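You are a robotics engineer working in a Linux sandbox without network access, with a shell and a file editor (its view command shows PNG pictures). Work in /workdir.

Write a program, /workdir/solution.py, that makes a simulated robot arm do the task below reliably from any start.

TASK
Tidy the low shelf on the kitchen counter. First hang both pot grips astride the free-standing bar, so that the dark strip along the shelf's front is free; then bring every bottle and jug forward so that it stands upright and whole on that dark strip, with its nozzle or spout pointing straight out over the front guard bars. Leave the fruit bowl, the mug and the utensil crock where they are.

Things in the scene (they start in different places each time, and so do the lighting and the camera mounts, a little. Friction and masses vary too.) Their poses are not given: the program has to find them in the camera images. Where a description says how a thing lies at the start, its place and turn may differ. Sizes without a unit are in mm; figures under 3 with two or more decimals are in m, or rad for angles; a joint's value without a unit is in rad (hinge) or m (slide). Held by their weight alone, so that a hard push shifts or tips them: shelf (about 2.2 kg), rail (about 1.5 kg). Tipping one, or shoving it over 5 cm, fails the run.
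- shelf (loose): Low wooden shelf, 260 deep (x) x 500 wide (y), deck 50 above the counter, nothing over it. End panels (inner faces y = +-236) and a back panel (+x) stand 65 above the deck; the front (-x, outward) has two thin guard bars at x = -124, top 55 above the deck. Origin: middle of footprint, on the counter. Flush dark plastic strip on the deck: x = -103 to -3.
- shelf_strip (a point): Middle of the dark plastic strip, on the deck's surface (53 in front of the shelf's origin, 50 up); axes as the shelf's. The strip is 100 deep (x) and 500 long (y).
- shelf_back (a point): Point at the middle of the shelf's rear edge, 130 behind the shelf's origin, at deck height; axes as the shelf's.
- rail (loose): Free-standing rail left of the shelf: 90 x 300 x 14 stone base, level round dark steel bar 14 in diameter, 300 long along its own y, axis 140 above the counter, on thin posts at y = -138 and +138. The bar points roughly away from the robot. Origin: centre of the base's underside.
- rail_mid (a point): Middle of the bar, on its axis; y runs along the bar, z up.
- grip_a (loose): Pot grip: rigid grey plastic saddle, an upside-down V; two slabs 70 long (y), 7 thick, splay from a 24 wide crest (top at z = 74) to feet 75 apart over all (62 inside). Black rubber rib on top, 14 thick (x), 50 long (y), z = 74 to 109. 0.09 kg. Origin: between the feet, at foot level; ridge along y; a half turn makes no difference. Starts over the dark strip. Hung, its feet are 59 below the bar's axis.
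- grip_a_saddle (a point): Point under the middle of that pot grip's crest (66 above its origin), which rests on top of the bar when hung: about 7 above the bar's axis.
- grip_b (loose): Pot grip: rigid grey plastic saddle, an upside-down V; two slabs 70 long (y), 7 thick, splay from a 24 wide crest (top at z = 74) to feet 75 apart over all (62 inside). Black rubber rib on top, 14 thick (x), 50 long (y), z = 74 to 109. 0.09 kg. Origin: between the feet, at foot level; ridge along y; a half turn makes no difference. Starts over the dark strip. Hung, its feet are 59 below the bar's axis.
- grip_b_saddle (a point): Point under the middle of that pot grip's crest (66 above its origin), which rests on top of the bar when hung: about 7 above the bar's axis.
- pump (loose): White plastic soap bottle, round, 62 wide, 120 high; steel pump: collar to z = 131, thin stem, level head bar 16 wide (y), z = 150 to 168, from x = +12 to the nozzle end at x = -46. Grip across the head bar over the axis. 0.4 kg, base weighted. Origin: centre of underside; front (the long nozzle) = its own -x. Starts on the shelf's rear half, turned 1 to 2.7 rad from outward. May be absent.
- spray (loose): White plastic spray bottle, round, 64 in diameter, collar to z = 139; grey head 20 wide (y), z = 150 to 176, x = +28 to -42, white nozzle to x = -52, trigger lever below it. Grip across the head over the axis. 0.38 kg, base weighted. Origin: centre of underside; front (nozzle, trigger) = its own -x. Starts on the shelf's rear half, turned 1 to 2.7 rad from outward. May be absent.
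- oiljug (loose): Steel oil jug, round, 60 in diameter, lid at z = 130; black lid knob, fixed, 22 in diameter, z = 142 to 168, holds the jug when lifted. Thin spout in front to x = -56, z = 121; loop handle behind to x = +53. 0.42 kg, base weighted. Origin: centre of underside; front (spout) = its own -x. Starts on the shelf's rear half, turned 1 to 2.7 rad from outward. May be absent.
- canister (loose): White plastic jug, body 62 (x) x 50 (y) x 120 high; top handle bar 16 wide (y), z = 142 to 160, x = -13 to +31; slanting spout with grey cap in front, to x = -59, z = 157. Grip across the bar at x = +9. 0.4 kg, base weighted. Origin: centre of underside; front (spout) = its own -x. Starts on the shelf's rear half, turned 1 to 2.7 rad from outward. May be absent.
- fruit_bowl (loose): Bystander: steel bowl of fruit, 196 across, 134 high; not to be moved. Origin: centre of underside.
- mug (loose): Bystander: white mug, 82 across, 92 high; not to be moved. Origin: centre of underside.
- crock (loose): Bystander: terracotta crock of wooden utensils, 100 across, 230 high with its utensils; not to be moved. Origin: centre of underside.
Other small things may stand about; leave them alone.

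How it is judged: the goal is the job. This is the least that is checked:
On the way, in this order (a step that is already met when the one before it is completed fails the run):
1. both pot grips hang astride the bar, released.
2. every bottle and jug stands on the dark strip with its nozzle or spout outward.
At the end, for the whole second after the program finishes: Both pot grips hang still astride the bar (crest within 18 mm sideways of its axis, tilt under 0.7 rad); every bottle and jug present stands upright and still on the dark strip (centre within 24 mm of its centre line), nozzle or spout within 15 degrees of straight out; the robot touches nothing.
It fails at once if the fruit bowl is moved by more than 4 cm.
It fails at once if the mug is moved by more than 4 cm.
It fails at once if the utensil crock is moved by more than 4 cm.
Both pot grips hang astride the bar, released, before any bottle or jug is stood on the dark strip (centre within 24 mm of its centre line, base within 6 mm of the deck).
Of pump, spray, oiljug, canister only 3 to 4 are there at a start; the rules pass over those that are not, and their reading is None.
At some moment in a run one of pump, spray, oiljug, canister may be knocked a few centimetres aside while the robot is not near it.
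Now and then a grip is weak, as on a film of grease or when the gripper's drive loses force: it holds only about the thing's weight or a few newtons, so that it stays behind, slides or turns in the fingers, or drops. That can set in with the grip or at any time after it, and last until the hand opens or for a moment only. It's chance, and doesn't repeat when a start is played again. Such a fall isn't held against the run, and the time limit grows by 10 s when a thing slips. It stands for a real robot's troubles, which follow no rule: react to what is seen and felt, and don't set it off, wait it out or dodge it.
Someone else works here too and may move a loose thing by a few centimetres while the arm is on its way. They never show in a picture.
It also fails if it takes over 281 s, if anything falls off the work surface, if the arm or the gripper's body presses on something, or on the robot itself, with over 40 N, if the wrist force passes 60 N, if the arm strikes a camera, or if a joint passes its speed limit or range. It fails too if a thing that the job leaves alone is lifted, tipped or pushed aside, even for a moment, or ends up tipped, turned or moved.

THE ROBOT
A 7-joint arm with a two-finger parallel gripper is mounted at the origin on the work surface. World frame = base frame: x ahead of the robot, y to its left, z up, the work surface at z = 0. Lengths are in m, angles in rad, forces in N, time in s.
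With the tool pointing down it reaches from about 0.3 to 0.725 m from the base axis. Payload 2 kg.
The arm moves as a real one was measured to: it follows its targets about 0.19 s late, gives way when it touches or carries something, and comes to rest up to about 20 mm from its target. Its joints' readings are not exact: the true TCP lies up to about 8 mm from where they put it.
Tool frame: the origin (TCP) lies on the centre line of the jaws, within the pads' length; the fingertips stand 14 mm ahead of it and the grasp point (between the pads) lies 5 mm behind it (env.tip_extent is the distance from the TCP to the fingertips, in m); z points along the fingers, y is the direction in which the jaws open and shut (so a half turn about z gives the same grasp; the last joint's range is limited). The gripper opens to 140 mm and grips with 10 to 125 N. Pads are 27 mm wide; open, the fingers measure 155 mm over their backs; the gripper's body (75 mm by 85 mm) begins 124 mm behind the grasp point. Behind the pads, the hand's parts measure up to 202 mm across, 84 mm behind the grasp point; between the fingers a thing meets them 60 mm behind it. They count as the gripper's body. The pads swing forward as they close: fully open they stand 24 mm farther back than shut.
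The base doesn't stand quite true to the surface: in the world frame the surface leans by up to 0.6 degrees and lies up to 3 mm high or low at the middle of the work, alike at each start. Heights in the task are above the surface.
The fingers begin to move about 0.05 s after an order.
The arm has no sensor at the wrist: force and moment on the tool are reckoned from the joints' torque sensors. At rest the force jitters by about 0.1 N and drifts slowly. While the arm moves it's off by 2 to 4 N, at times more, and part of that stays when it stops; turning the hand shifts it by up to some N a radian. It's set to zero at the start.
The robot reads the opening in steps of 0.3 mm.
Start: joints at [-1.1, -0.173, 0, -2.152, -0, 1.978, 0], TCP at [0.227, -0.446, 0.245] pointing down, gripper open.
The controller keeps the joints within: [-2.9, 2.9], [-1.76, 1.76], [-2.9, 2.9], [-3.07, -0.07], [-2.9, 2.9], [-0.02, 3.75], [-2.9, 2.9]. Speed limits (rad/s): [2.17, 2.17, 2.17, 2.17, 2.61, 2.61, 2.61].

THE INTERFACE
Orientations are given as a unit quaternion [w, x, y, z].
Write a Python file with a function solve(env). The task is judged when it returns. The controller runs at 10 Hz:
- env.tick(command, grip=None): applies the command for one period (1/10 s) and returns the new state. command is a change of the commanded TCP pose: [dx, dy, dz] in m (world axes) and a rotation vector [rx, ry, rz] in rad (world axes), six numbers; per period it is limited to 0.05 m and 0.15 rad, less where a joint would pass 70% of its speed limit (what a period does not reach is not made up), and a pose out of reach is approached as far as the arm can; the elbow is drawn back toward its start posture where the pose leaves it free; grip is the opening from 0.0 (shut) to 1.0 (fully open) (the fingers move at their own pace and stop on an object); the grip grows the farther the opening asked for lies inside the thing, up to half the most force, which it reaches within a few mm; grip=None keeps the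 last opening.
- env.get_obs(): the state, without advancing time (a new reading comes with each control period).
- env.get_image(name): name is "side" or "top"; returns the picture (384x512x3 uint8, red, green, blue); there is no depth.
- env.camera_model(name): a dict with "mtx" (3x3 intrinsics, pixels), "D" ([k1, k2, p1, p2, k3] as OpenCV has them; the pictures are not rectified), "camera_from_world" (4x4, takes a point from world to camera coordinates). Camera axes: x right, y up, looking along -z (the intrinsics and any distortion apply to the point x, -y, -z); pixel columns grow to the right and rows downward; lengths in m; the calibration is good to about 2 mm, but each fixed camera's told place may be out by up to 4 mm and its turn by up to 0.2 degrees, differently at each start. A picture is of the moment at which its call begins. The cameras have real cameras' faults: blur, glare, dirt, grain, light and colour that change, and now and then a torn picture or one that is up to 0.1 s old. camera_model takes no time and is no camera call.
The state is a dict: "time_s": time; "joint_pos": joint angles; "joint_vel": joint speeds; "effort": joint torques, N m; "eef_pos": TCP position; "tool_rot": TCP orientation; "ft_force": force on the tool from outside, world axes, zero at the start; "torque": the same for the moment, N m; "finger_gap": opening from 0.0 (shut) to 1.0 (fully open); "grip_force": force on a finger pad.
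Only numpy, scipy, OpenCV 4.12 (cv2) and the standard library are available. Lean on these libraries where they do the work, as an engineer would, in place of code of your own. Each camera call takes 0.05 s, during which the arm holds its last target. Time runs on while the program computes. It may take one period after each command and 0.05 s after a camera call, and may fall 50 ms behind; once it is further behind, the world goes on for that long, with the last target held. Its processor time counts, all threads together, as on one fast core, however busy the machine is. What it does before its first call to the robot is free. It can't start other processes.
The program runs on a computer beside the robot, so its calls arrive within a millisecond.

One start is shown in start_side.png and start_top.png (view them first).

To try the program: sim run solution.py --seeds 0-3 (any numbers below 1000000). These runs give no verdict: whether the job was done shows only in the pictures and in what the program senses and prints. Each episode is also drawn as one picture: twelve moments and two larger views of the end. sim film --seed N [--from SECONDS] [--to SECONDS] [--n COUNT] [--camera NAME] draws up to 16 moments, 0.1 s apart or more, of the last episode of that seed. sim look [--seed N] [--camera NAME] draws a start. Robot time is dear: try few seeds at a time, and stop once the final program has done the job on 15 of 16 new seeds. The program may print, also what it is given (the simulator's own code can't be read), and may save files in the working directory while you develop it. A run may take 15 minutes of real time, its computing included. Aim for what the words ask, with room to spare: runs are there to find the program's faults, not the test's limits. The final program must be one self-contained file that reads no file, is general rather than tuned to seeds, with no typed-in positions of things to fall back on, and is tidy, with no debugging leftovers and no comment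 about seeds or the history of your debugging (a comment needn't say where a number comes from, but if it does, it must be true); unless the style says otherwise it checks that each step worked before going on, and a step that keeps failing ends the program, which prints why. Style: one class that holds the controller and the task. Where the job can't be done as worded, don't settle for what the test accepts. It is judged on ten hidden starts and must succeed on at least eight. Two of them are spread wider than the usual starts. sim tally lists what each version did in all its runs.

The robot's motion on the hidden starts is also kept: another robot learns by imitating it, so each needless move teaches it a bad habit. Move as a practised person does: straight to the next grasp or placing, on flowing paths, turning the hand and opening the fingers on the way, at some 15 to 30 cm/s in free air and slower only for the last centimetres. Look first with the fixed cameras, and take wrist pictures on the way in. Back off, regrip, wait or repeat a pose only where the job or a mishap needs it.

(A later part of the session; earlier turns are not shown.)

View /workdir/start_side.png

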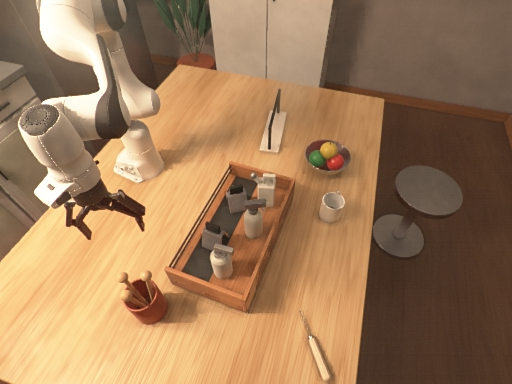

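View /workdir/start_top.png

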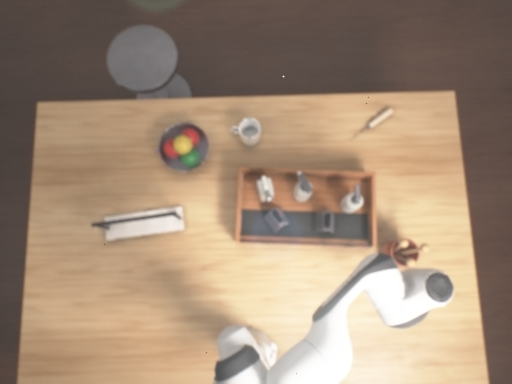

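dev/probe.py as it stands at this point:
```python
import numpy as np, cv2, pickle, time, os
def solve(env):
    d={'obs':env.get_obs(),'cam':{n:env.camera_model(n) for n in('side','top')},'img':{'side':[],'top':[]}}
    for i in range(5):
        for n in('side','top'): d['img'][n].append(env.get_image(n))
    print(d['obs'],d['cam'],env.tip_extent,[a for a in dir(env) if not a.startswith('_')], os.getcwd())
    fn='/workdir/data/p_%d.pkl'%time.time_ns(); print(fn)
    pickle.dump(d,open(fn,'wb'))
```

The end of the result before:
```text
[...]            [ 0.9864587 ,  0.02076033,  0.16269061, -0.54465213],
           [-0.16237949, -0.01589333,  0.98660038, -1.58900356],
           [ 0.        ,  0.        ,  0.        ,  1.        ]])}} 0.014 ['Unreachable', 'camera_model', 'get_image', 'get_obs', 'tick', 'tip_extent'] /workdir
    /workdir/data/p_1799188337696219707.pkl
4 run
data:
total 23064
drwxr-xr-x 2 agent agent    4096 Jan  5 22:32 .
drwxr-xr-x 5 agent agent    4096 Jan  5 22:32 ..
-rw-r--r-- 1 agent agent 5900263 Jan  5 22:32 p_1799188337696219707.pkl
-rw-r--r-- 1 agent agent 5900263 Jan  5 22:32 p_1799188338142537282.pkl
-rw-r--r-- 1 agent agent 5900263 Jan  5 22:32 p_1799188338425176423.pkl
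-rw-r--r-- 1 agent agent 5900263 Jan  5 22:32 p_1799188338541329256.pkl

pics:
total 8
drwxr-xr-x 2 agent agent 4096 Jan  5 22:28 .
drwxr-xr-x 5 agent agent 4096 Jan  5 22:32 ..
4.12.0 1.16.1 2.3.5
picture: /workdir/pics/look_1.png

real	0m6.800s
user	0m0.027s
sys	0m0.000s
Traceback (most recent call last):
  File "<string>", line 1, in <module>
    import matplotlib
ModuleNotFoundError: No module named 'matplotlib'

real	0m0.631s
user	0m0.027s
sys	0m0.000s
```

```bash
cd /workdir; ls -la . pics; rm data/*; cat > dev/probe.py <<'E'
import numpy as np, cv2, pickle, time, os
def solve(env):
    d={'obs':env.get_obs(),'cam':{n:env.camera_model(n) for n in('side','top')},'img':{'side':[],'top':[]}}
    for i in range(5):
        for n in('side','top'): d['img'][n].append(env.get_image(n))
    fn='/workdir/data/p_%d.pkl'%time.time_ns(); print(fn)
    pickle.dump(d,open(fn,'wb'))
E
cat > dev/collect.sh <<'E'
sim run dev/probe.py --seeds $1 | awk '/^seed/{s=$2; sub(":","",s)} /pkl/{system("mv "$1" /workdir/data/s"s".pkl")}'
E
bash dev/collect.sh 0-15; ls data
cat > dev/v.py <<'E'
import pickle,numpy as np,cv2,sys
rows=[]
for s in map(int,sys.argv[1:]):
    d=pickle.load(open(f'data/s{s}.pkl','rb'))
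    a=d['img']['side'][0][70:330,130:370]; b=d['img']['top'][0][100:300,60:420]
    a=cv2.resize(a,None,fx=3,fy=3,interpolation=cv2.INTER_CUBIC); b=cv2.resize(b,(int(360*3.9),780),interpolation=cv2.INTER_CUBIC)
    rows.append(np.hstack([a,b]))
cv2.imwrite('pics/v.png',np.vstack(rows)[:,:,::-1])
E
python3 dev/v.py 0 1
```

View /workdir/pics/v.png

View /workdir/pics/look_1.png

```text
.:
total 452
drwxr-xr-x  5 agent agent   4096 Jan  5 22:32 .
drwxr-xr-x 23 root  root    4096 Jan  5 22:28 ..
drwxr-xr-x  2 agent agent   4096 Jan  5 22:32 data
drwxr-xr-x  2 agent agent   4096 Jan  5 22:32 dev
drwxr-xr-x  2 agent agent   4096 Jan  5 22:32 pics
-rw-r--r--  1 agent agent 254763 Jan  1  1970 start_side.png
-rw-r--r--  1 agent agent 183863 Jan  1  1970 start_top.png

pics:
total 240
drwxr-xr-x 2 agent agent   4096 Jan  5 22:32 .
drwxr-xr-x 5 agent agent   4096 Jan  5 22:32 ..
-rw-r--r-- 1 agent agent 235547 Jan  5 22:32 look_1.png
s0.pkl
s1.pkl
s10.pkl
s11.pkl
s12.pkl
s13.pkl
s14.pkl
s15.pkl
s2.pkl
s3.pkl
s4.pkl
s5.pkl
s6.pkl
s7.pkl
s8.pkl
s9.pkl
```

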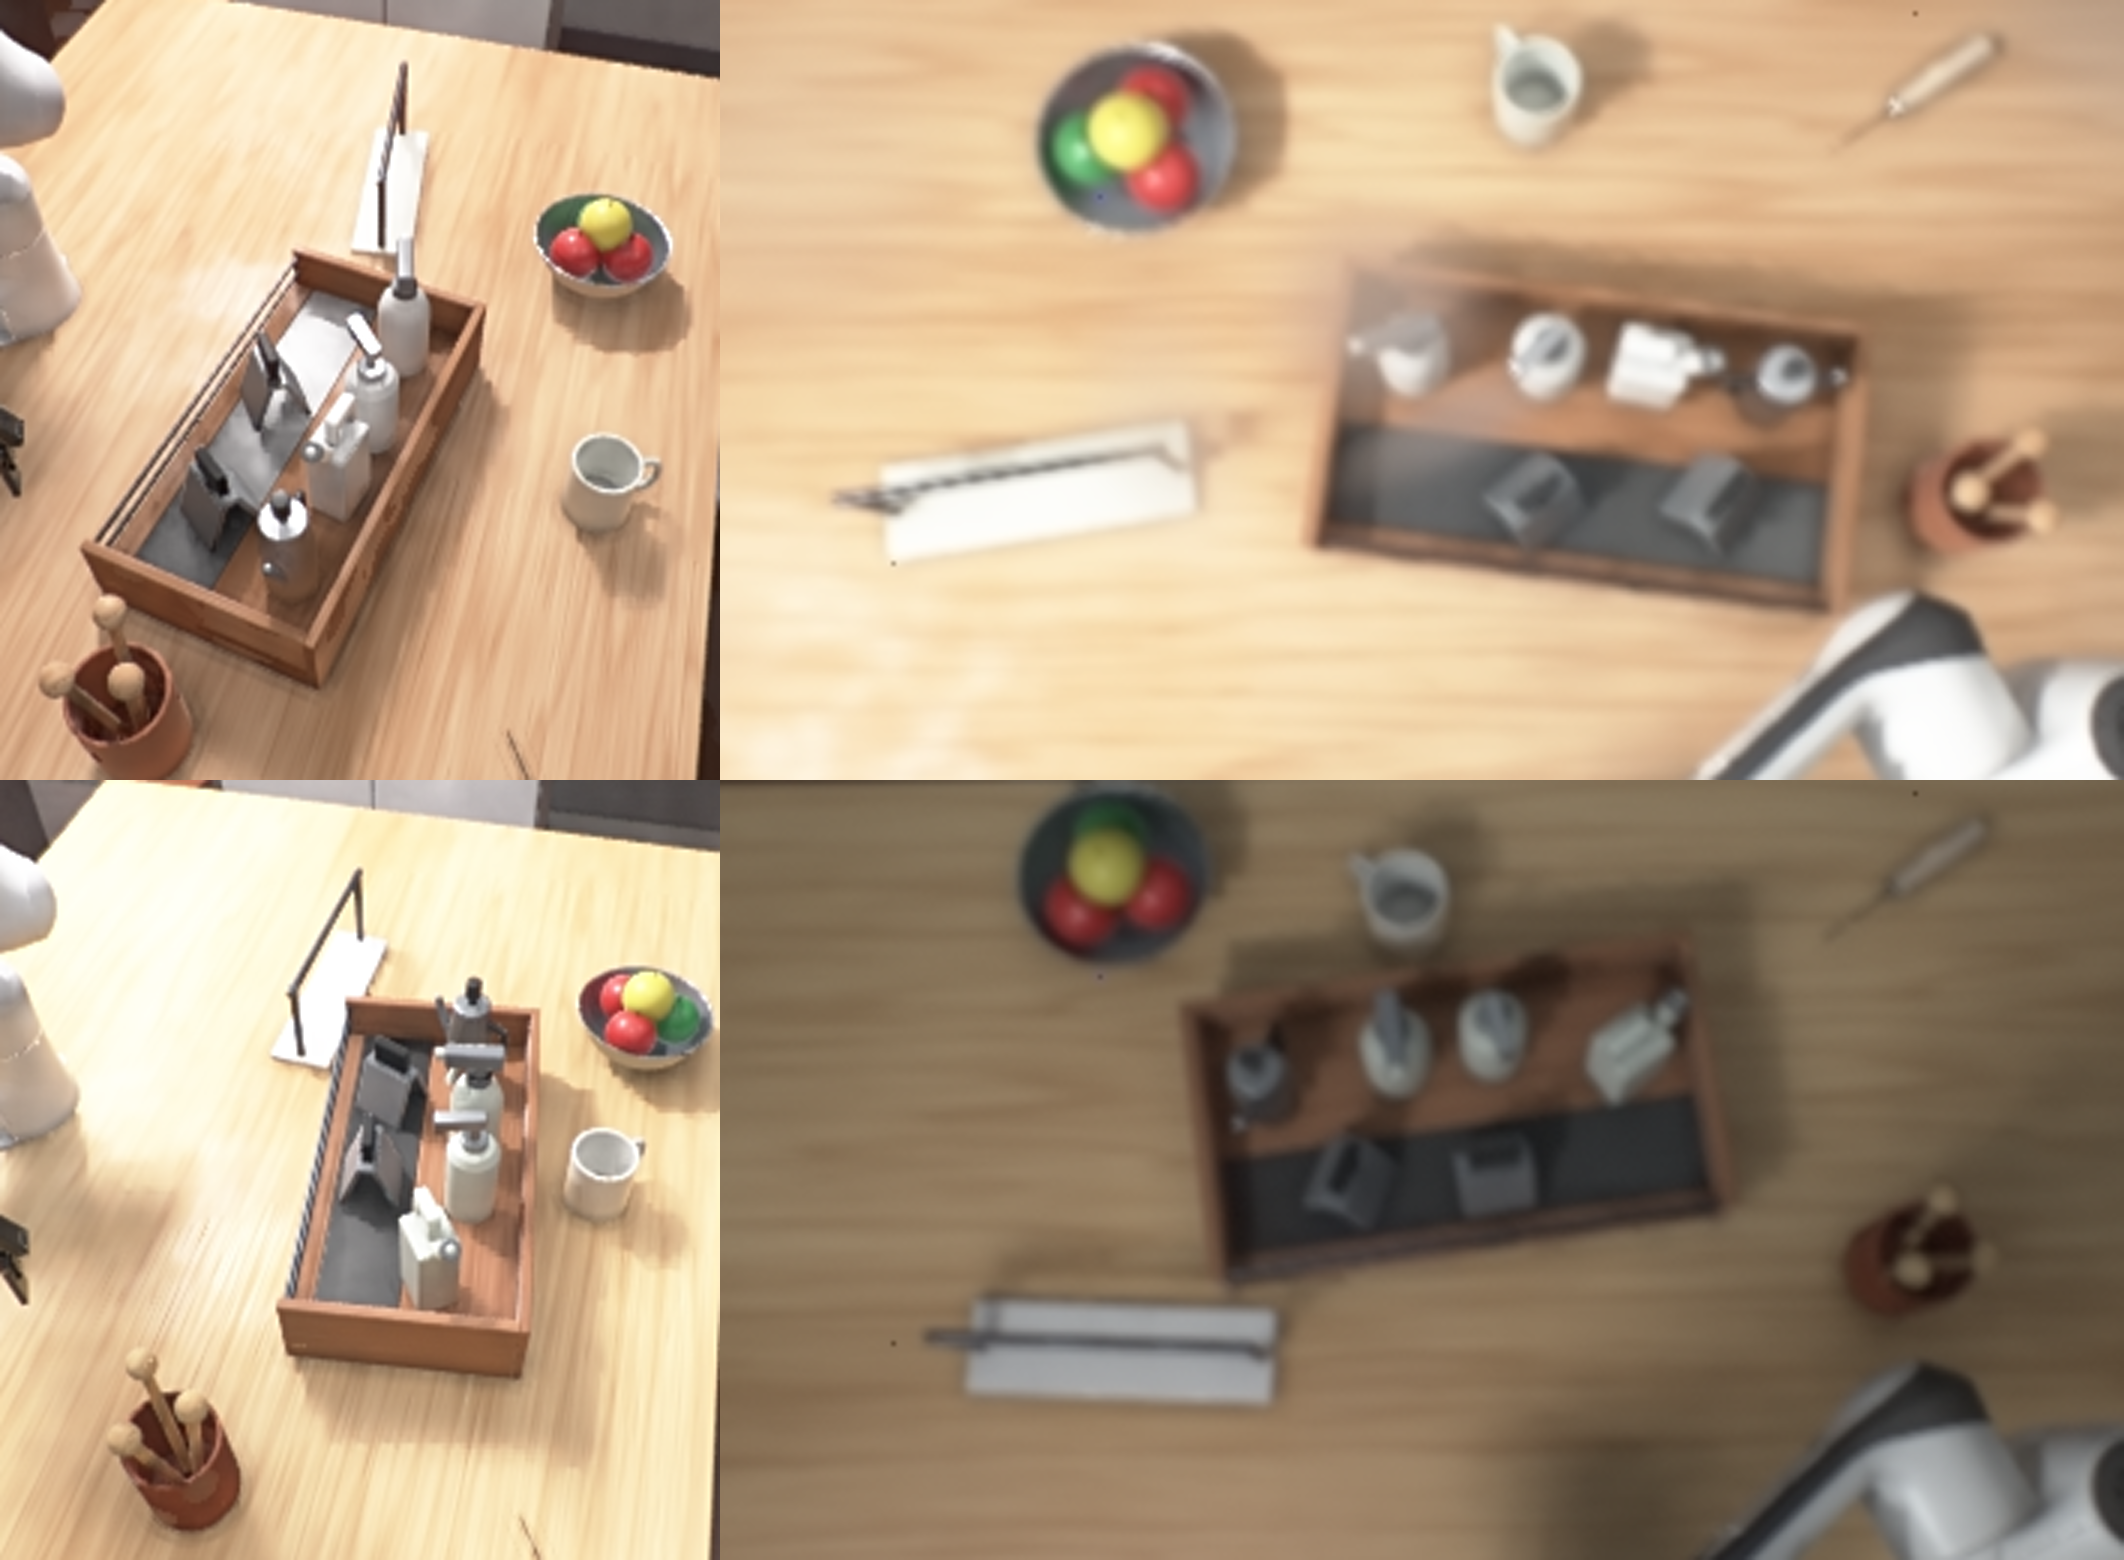

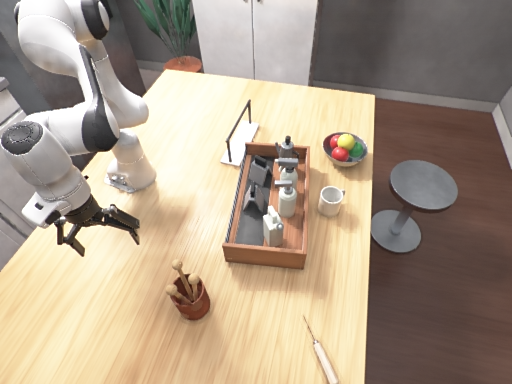

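```bash
cd /workdir; cat > dev/v2.py <<'E'
import pickle,numpy as np,cv2,sys
A=[];B=[]
for s in range(int(sys.argv[1]),int(sys.argv[1])+12):
    d=pickle.load(open(f'data/s{s}.pkl','rb'))
    a=d['img']['side'][0][70:330,130:370]; b=d['img']['top'][0][100:300,60:420]
    A.append(cv2.resize(a,None,fx=2,fy=2,interpolation=cv2.INTER_CUBIC)); B.append(cv2.resize(b,None,fx=1.8,fy=1.8,interpolation=cv2.INTER_CUBIC))
cv2.imwrite('pics/a.png',np.vstack([np.hstack(A[i:i+4]) for i in range(0,12,4)])[:,:,::-1])
cv2.imwrite('pics/b.png',np.vstack([np.hstack(B[i:i+3]) for i in range(0,12,3)])[:,:,::-1])
E
python3 dev/v2.py 2; sim look --seed 1 --camera foo
```

View /workdir/pics/a.png

View /workdir/pics/b.png

```text
refused: cameras: side, top
```

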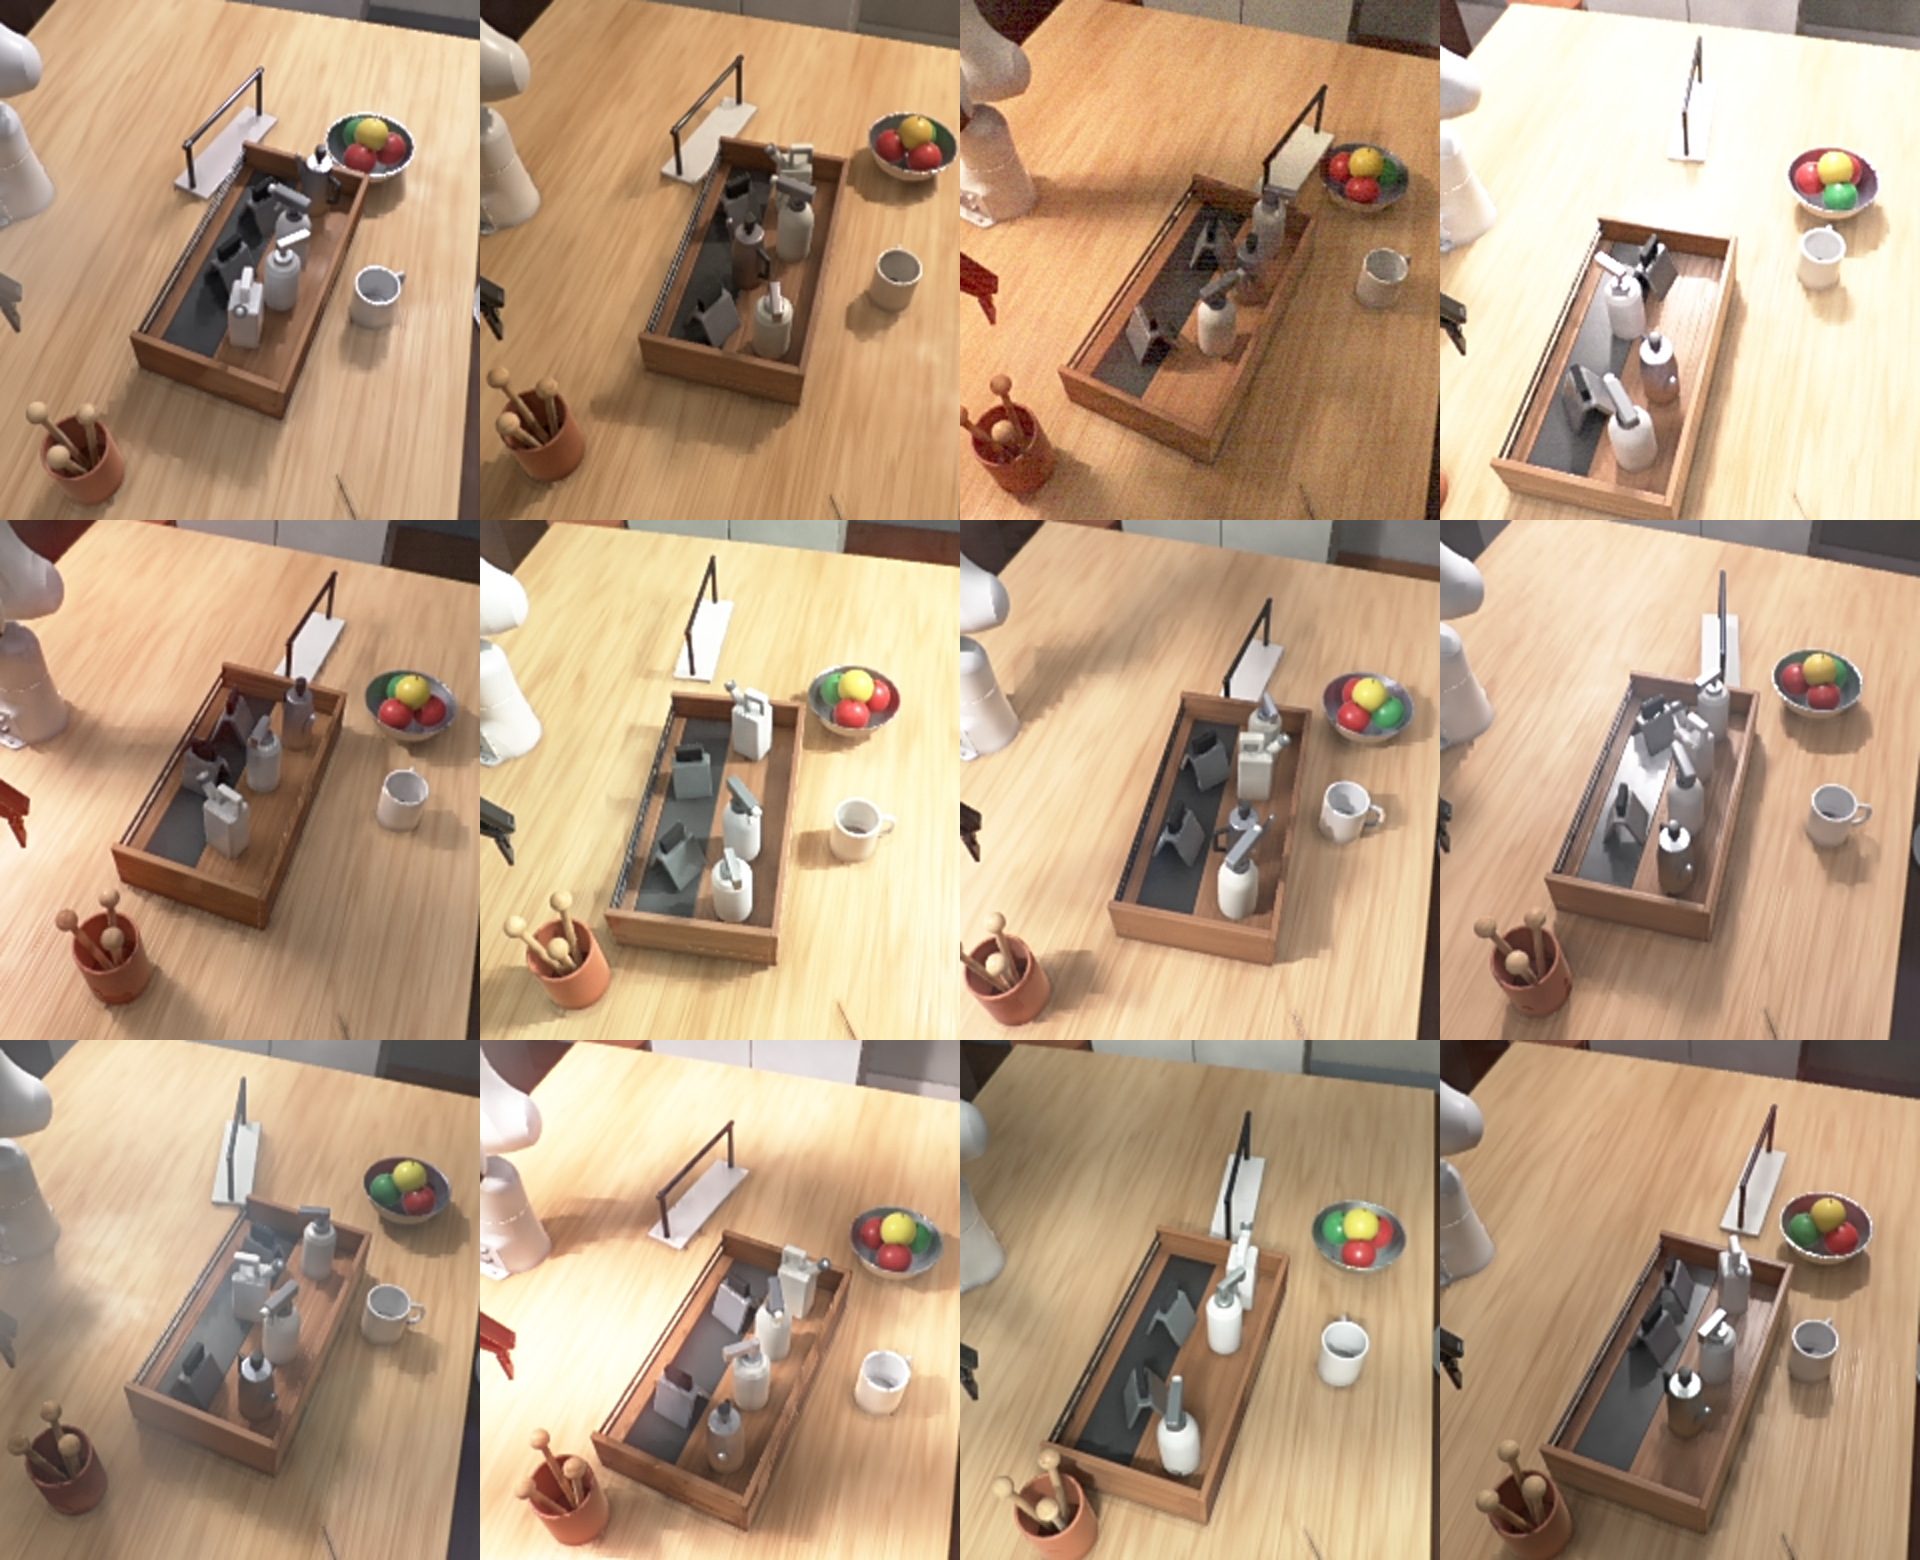

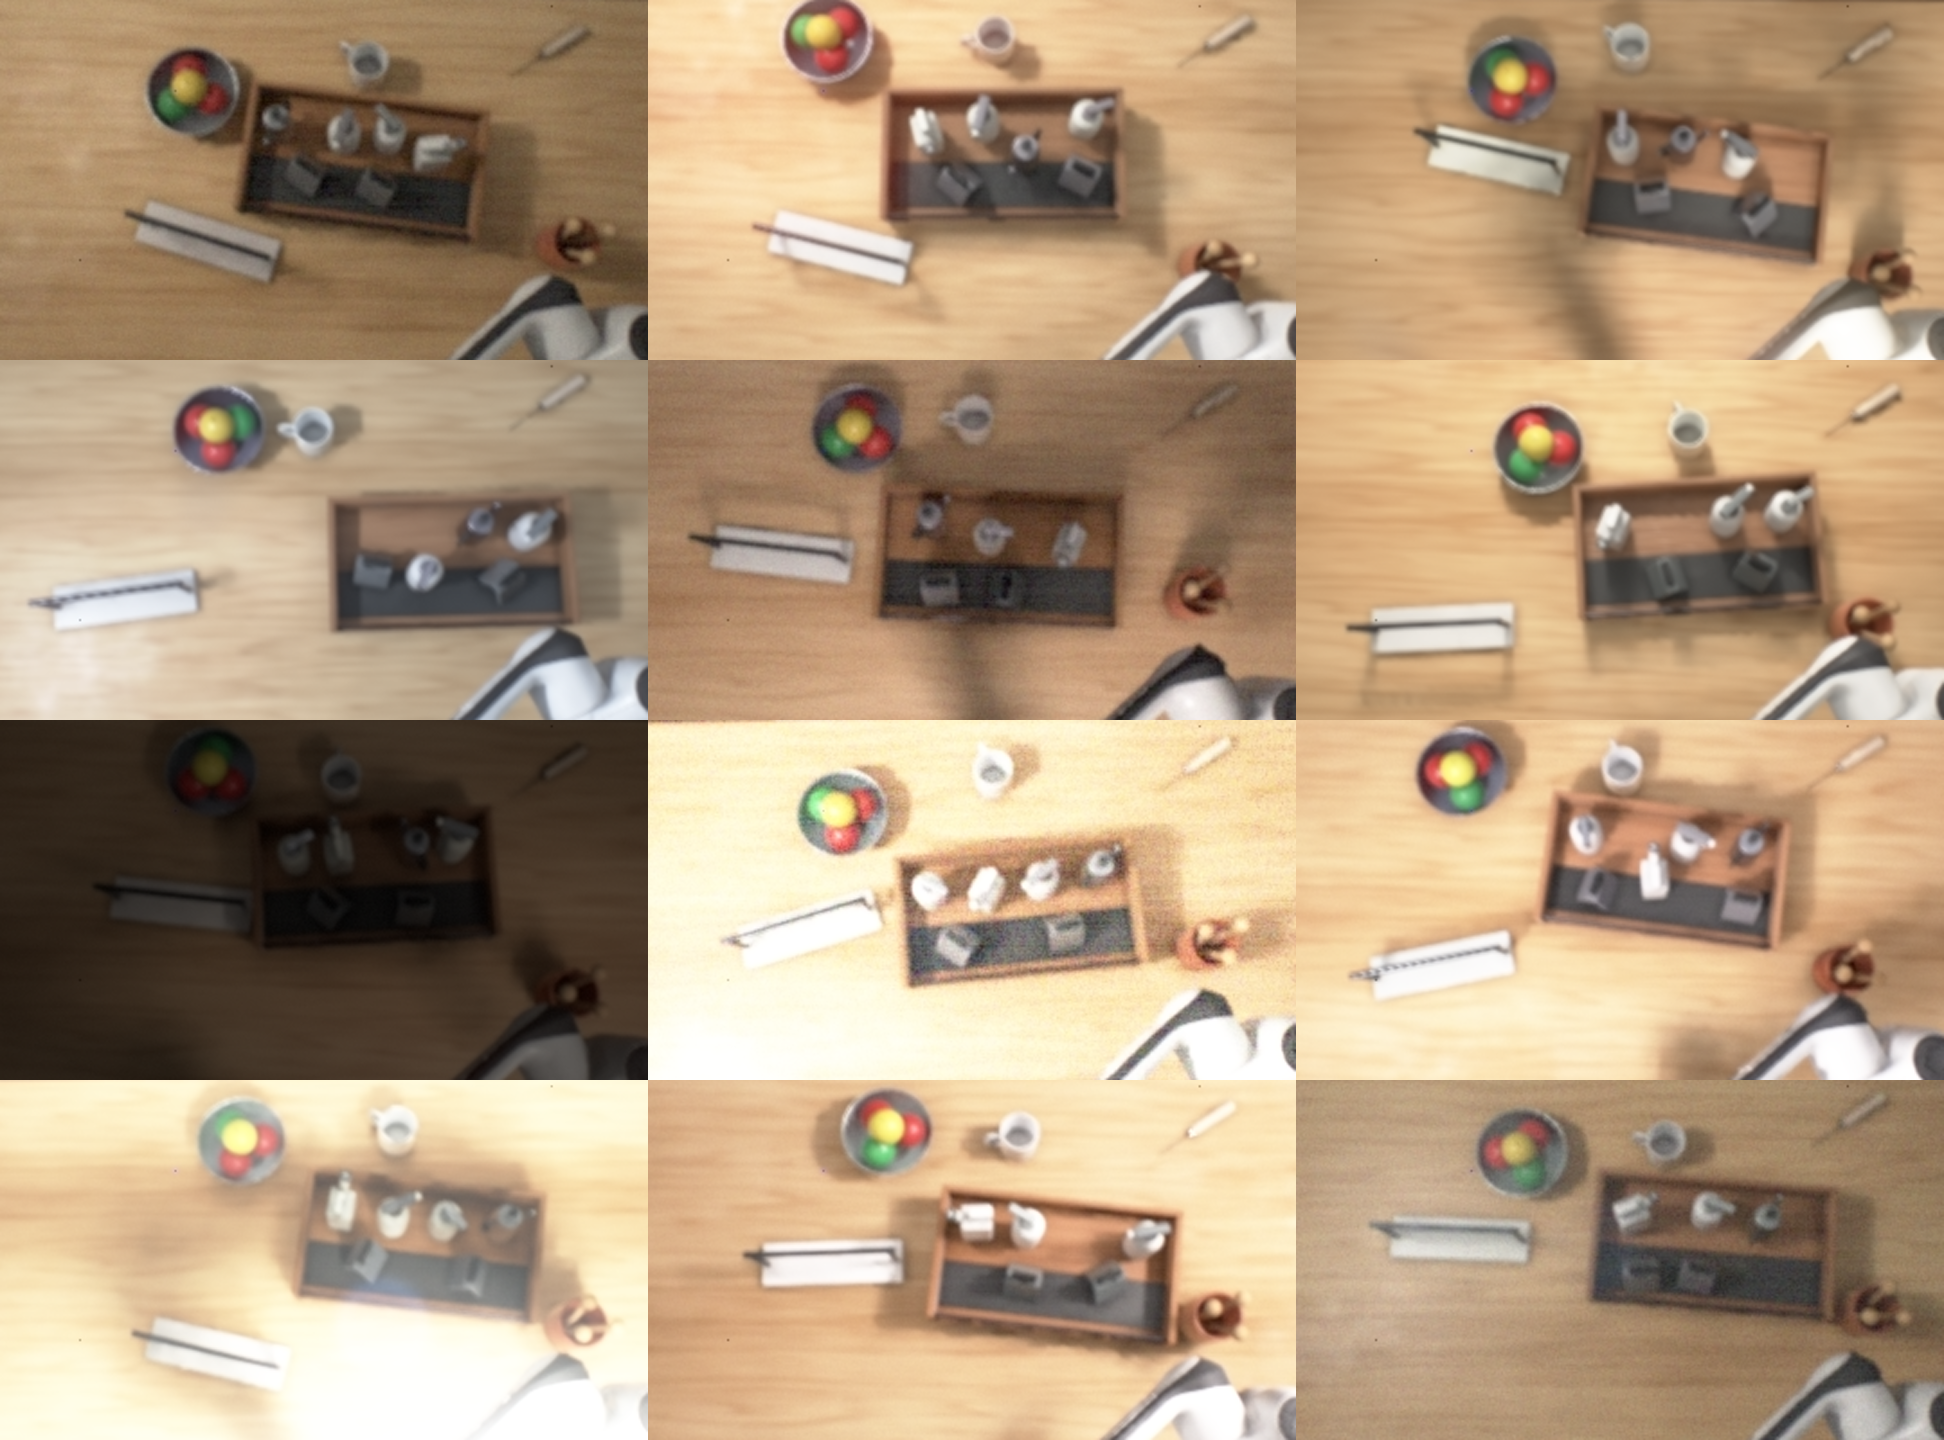

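```bash
cd /workdir; cat > dev/v3.py <<'E'
import pickle,numpy as np,cv2,sys
A=[]
for s,(x,y) in {7:(195,145),8:(210,150),11:(205,165),3:(215,135),1:(230,128),10:(205,150)}.items():
    d=pickle.load(open(f'data/s{s}.pkl','rb'))
    a=np.median(d['img']['side'],0).astype(np.uint8)[y:y+125,x:x+95]
    A.append(cv2.resize(a,None,fx=7,fy=7,interpolation=cv2.INTER_CUBIC))
cv2.imwrite('pics/a.png',np.vstack([np.hstack(A[i:i+3]) for i in range(0,6,3)])[:,:,::-1])
for s in range(16):
    d=pickle.load(open(f'data/s{s}.pkl','rb'))
    for n in ('side','top'):
        I=np.array(d['img'][n],float); m=np.median(I,0)
        sh=[np.round(cv2.phaseCorrelate(I[0].mean(2),i.mean(2))[0],2).tolist() for i in I[1:3]]
        print(s,n,I.mean((1,2,3)).round(1),np.abs(I-m).mean((1,2,3)).round(1),sh, np.linalg.inv(d['cam'][n]['camera_from_world'])[:3,3].round(3))
E
python3 dev/v3.py
```

View /workdir/pics/a.png

```text
0 side [130.3 123.  121.8 130.3 130.3] [0.2 7.2 8.4 0.2 0.2] [[-0.0, 0.01], [-0.0, 0.0]] [ 0.741 -0.761  0.982]
0 top [141.7 141.7 141.7 141.7 141.7] [0.2 0.2 0.2 0.2 0.2] [[-0.0, -0.0], [0.0, -0.0]] [ 0.272 -0.072  1.629]
1 side [154.1 137.9 147.1 163.6 147.5] [ 4.9 11.2  2.  14.4  1.6] [[0.01, 0.01], [0.02, 0.01]] [ 0.741 -0.747  0.996]
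1 top [77.4 77.4 77.4 77.4 77.4] [0.3 0.3 0.3 0.3 0.3] [[-0.0, 0.0], [-0.01, -0.01]] [ 0.257 -0.062  1.651]
2 side [121.1 129.6 131.8 129.6 125.1] [8.3 0.2 2.4 0.2 4.3] [[0.0, -0.0], [0.01, -0.01]] [ 0.736 -0.744  1.017]
2 top [85.8 85.2 85.1 85.6 85.9] [2.5 2.2 2.3 2.2 2.4] [[-0.01, -0.01], [-0.02, -0.01]] [ 0.267 -0.044  1.655]
3 side [107.3 116.4 116.4 118.2 122.1] [9.4 0.5 0.5 1.5 5.4] [[0.01, 0.0], [0.0, 0.01]] [ 0.721 -0.739  0.982]
3 top [133.1 133.2 133.1 133.1 133.1] [0.7 0.7 0.7 0.7 0.7] [[-0.0, 0.01], [-0.0, 0.01]] [ 0.28  -0.061  1.656]
4 side [114.  114.1 132.7  88.6 114.4] [ 3.2  3.7 19.  25.6  3.8] [[-0.0, -0.02], [0.01, 0.01]] [ 0.756 -0.774  1.01 ]
4 top [113.  112.4 112.5 113.1 113.5] [3.1 2.6 2.7 2.6 3.2] [[0.01, 0.0], [0.01, -0.01]] [ 0.258 -0.075  1.655]
5 side [172.1 167.4 179.3 167.3 162.4] [ 4.   1.  11.1  1.1  5.8] [[-0.01, 0.0], [0.0, 0.0]] [ 0.725 -0.75   1.   ]
5 top [124.8 124.8 124.8 124.8 124.8] [0.2 0.2 0.2 0.2 0.2] [[-0.0, 0.0], [0.01, 0.0]] [ 0.266 -0.049  1.643]
6 side [117.1 129.4 138.  122.5 159.4] [13.8  1.5  7.2  8.3 28.5] [[-0.0, 0.0], [-0.01, 0.0]] [ 0.742 -0.763  0.993]
6 top [93.3 93.8 94.3 93.6 93.3] [3.2 2.9 3.1 3.1 3.2] [[-0.0, 0.02], [0.0, -0.02]] [ 0.294 -0.076  1.644]
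7 side [157.3 157.2 151.7 144.  157.6] [ 2.   1.8  3.7 11.4  2.3] [[-0.0, 0.01], [0.01, 0.01]] [ 0.723 -0.767  1.001]
7 top [127.  127.1 127.2 127.1 127. ] [0.5 0.5 0.4 0.5 0.5] [[-0.0, 0.01], [0.0, 0.01]] [ 0.255 -0.07   1.635]
8 side [142.9 142.9 151.3 142.9 137.9] [0.4 0.4 8.5 0.4 4.9] [[0.0, -0.0], [0.0, 0.01]] [ 0.756 -0.759  1.019]
8 top [29.7 29.9 30.4 30.5 30.1] [1.8 1.7 1.3 1.7 1.7] [[-0.01, -0.01], [-0.02, 0.0]] [ 0.288 -0.052  1.646]
9 side [126.3 126.3 126.2 126.2 126.2] [0.9 0.8 0.7 0.8 0.9] [[-0.0, -0.0], [-0.0, 0.0]] [ 0.754 -0.746  1.005]
9 top [173.1 173.2 173.2 172.9 173.1] [3.6 3.6 3.6 3.6 3.6] [[0.02, 0.01], [0.0, 0.01]] [ 0.265 -0.063  1.655]
10 side [116.6 116.1 115.9 116.2 112.1] [5.8 5.3 4.6 5.4 6. ] [[0.0, 0.0], [-0.01, 0.01]] [ 0.758 -0.745  1.02 ]
10 top [143.9 143.9 144.1 144.  143.9] [0.7 0.8 0.8 0.7 0.7] [[0.02, -0.01], [0.02, 0.0]] [ 0.293 -0.07   1.661]
11 side [161.6 161.8 161.8 175.2 164.5] [14.7 12.8 11.7 14.3 14. ] [[0.01, -0.0], [-0.01, -0.01]] [ 0.747 -0.764  1.022]
11 top [190.6 189.5 188.  187.7 188.5] [10.8  9.9  9.5  9.9 11.9] [[0.05, -0.01], [0.04, -0.01]] [ 0.264 -0.069  1.661]
12 side [129.9 125.3 109.4 128.6 121.5] [ 7.6  9.5 13.4  7.2  5.7] [[0.03, 0.01], [0.05, -0.0]] [ 0.725 -0.744  1.013]
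12 top [145.4 145.4 145.4 145.3 145.3] [0.9 0.9 0.9 0.9 0.9] [[0.01, -0.0], [0.02, -0.0]] [ 0.277 -0.055  1.644]
13 side [101.9  94.1 108.7  92.6 107. ] [0.  7.8 6.8 9.3 5.1] [[0.0, 0.0], [0.0, -0.01]] [ 0.728 -0.755  1.01 ]
13 top [102.7 102.6 102.6 102.5 102.6] [2.1 2.2 2.1 2.2 2.1] [[-0.0, -0.01], [-0.01, 0.01]] [ 0.291 -0.065  1.656]
14 side [185.7 185.4 175.5 186.5 175.2] [1.4 1.2 8.8 2.3 9.1] [[0.0, 0.0], [0.01, -0.0]] [ 0.733 -0.765  0.999]
14 top [105.7 103.7 102.6 103.9 106.1] [9.6 8.2 7.5 8.5 8.1] [[-0.0, 0.01], [0.0, 0.0]] [ 0.288 -0.063  1.648]
15 side [124.9 124.7 124.8 126.  125. ] [1.8 1.6 1.4 1.7 1.7] [[-0.0, -0.0], [-0.01, -0.0]] [ 0.736 -0.751  1.011]
15 top [128.9 128.9 128.9 128.9 128.9] [0.6 0.6 0.6 0.6 0.6] [[0.0, -0.0], [0.0, 0.0]] [ 0.263 -0.057  1.655]
```

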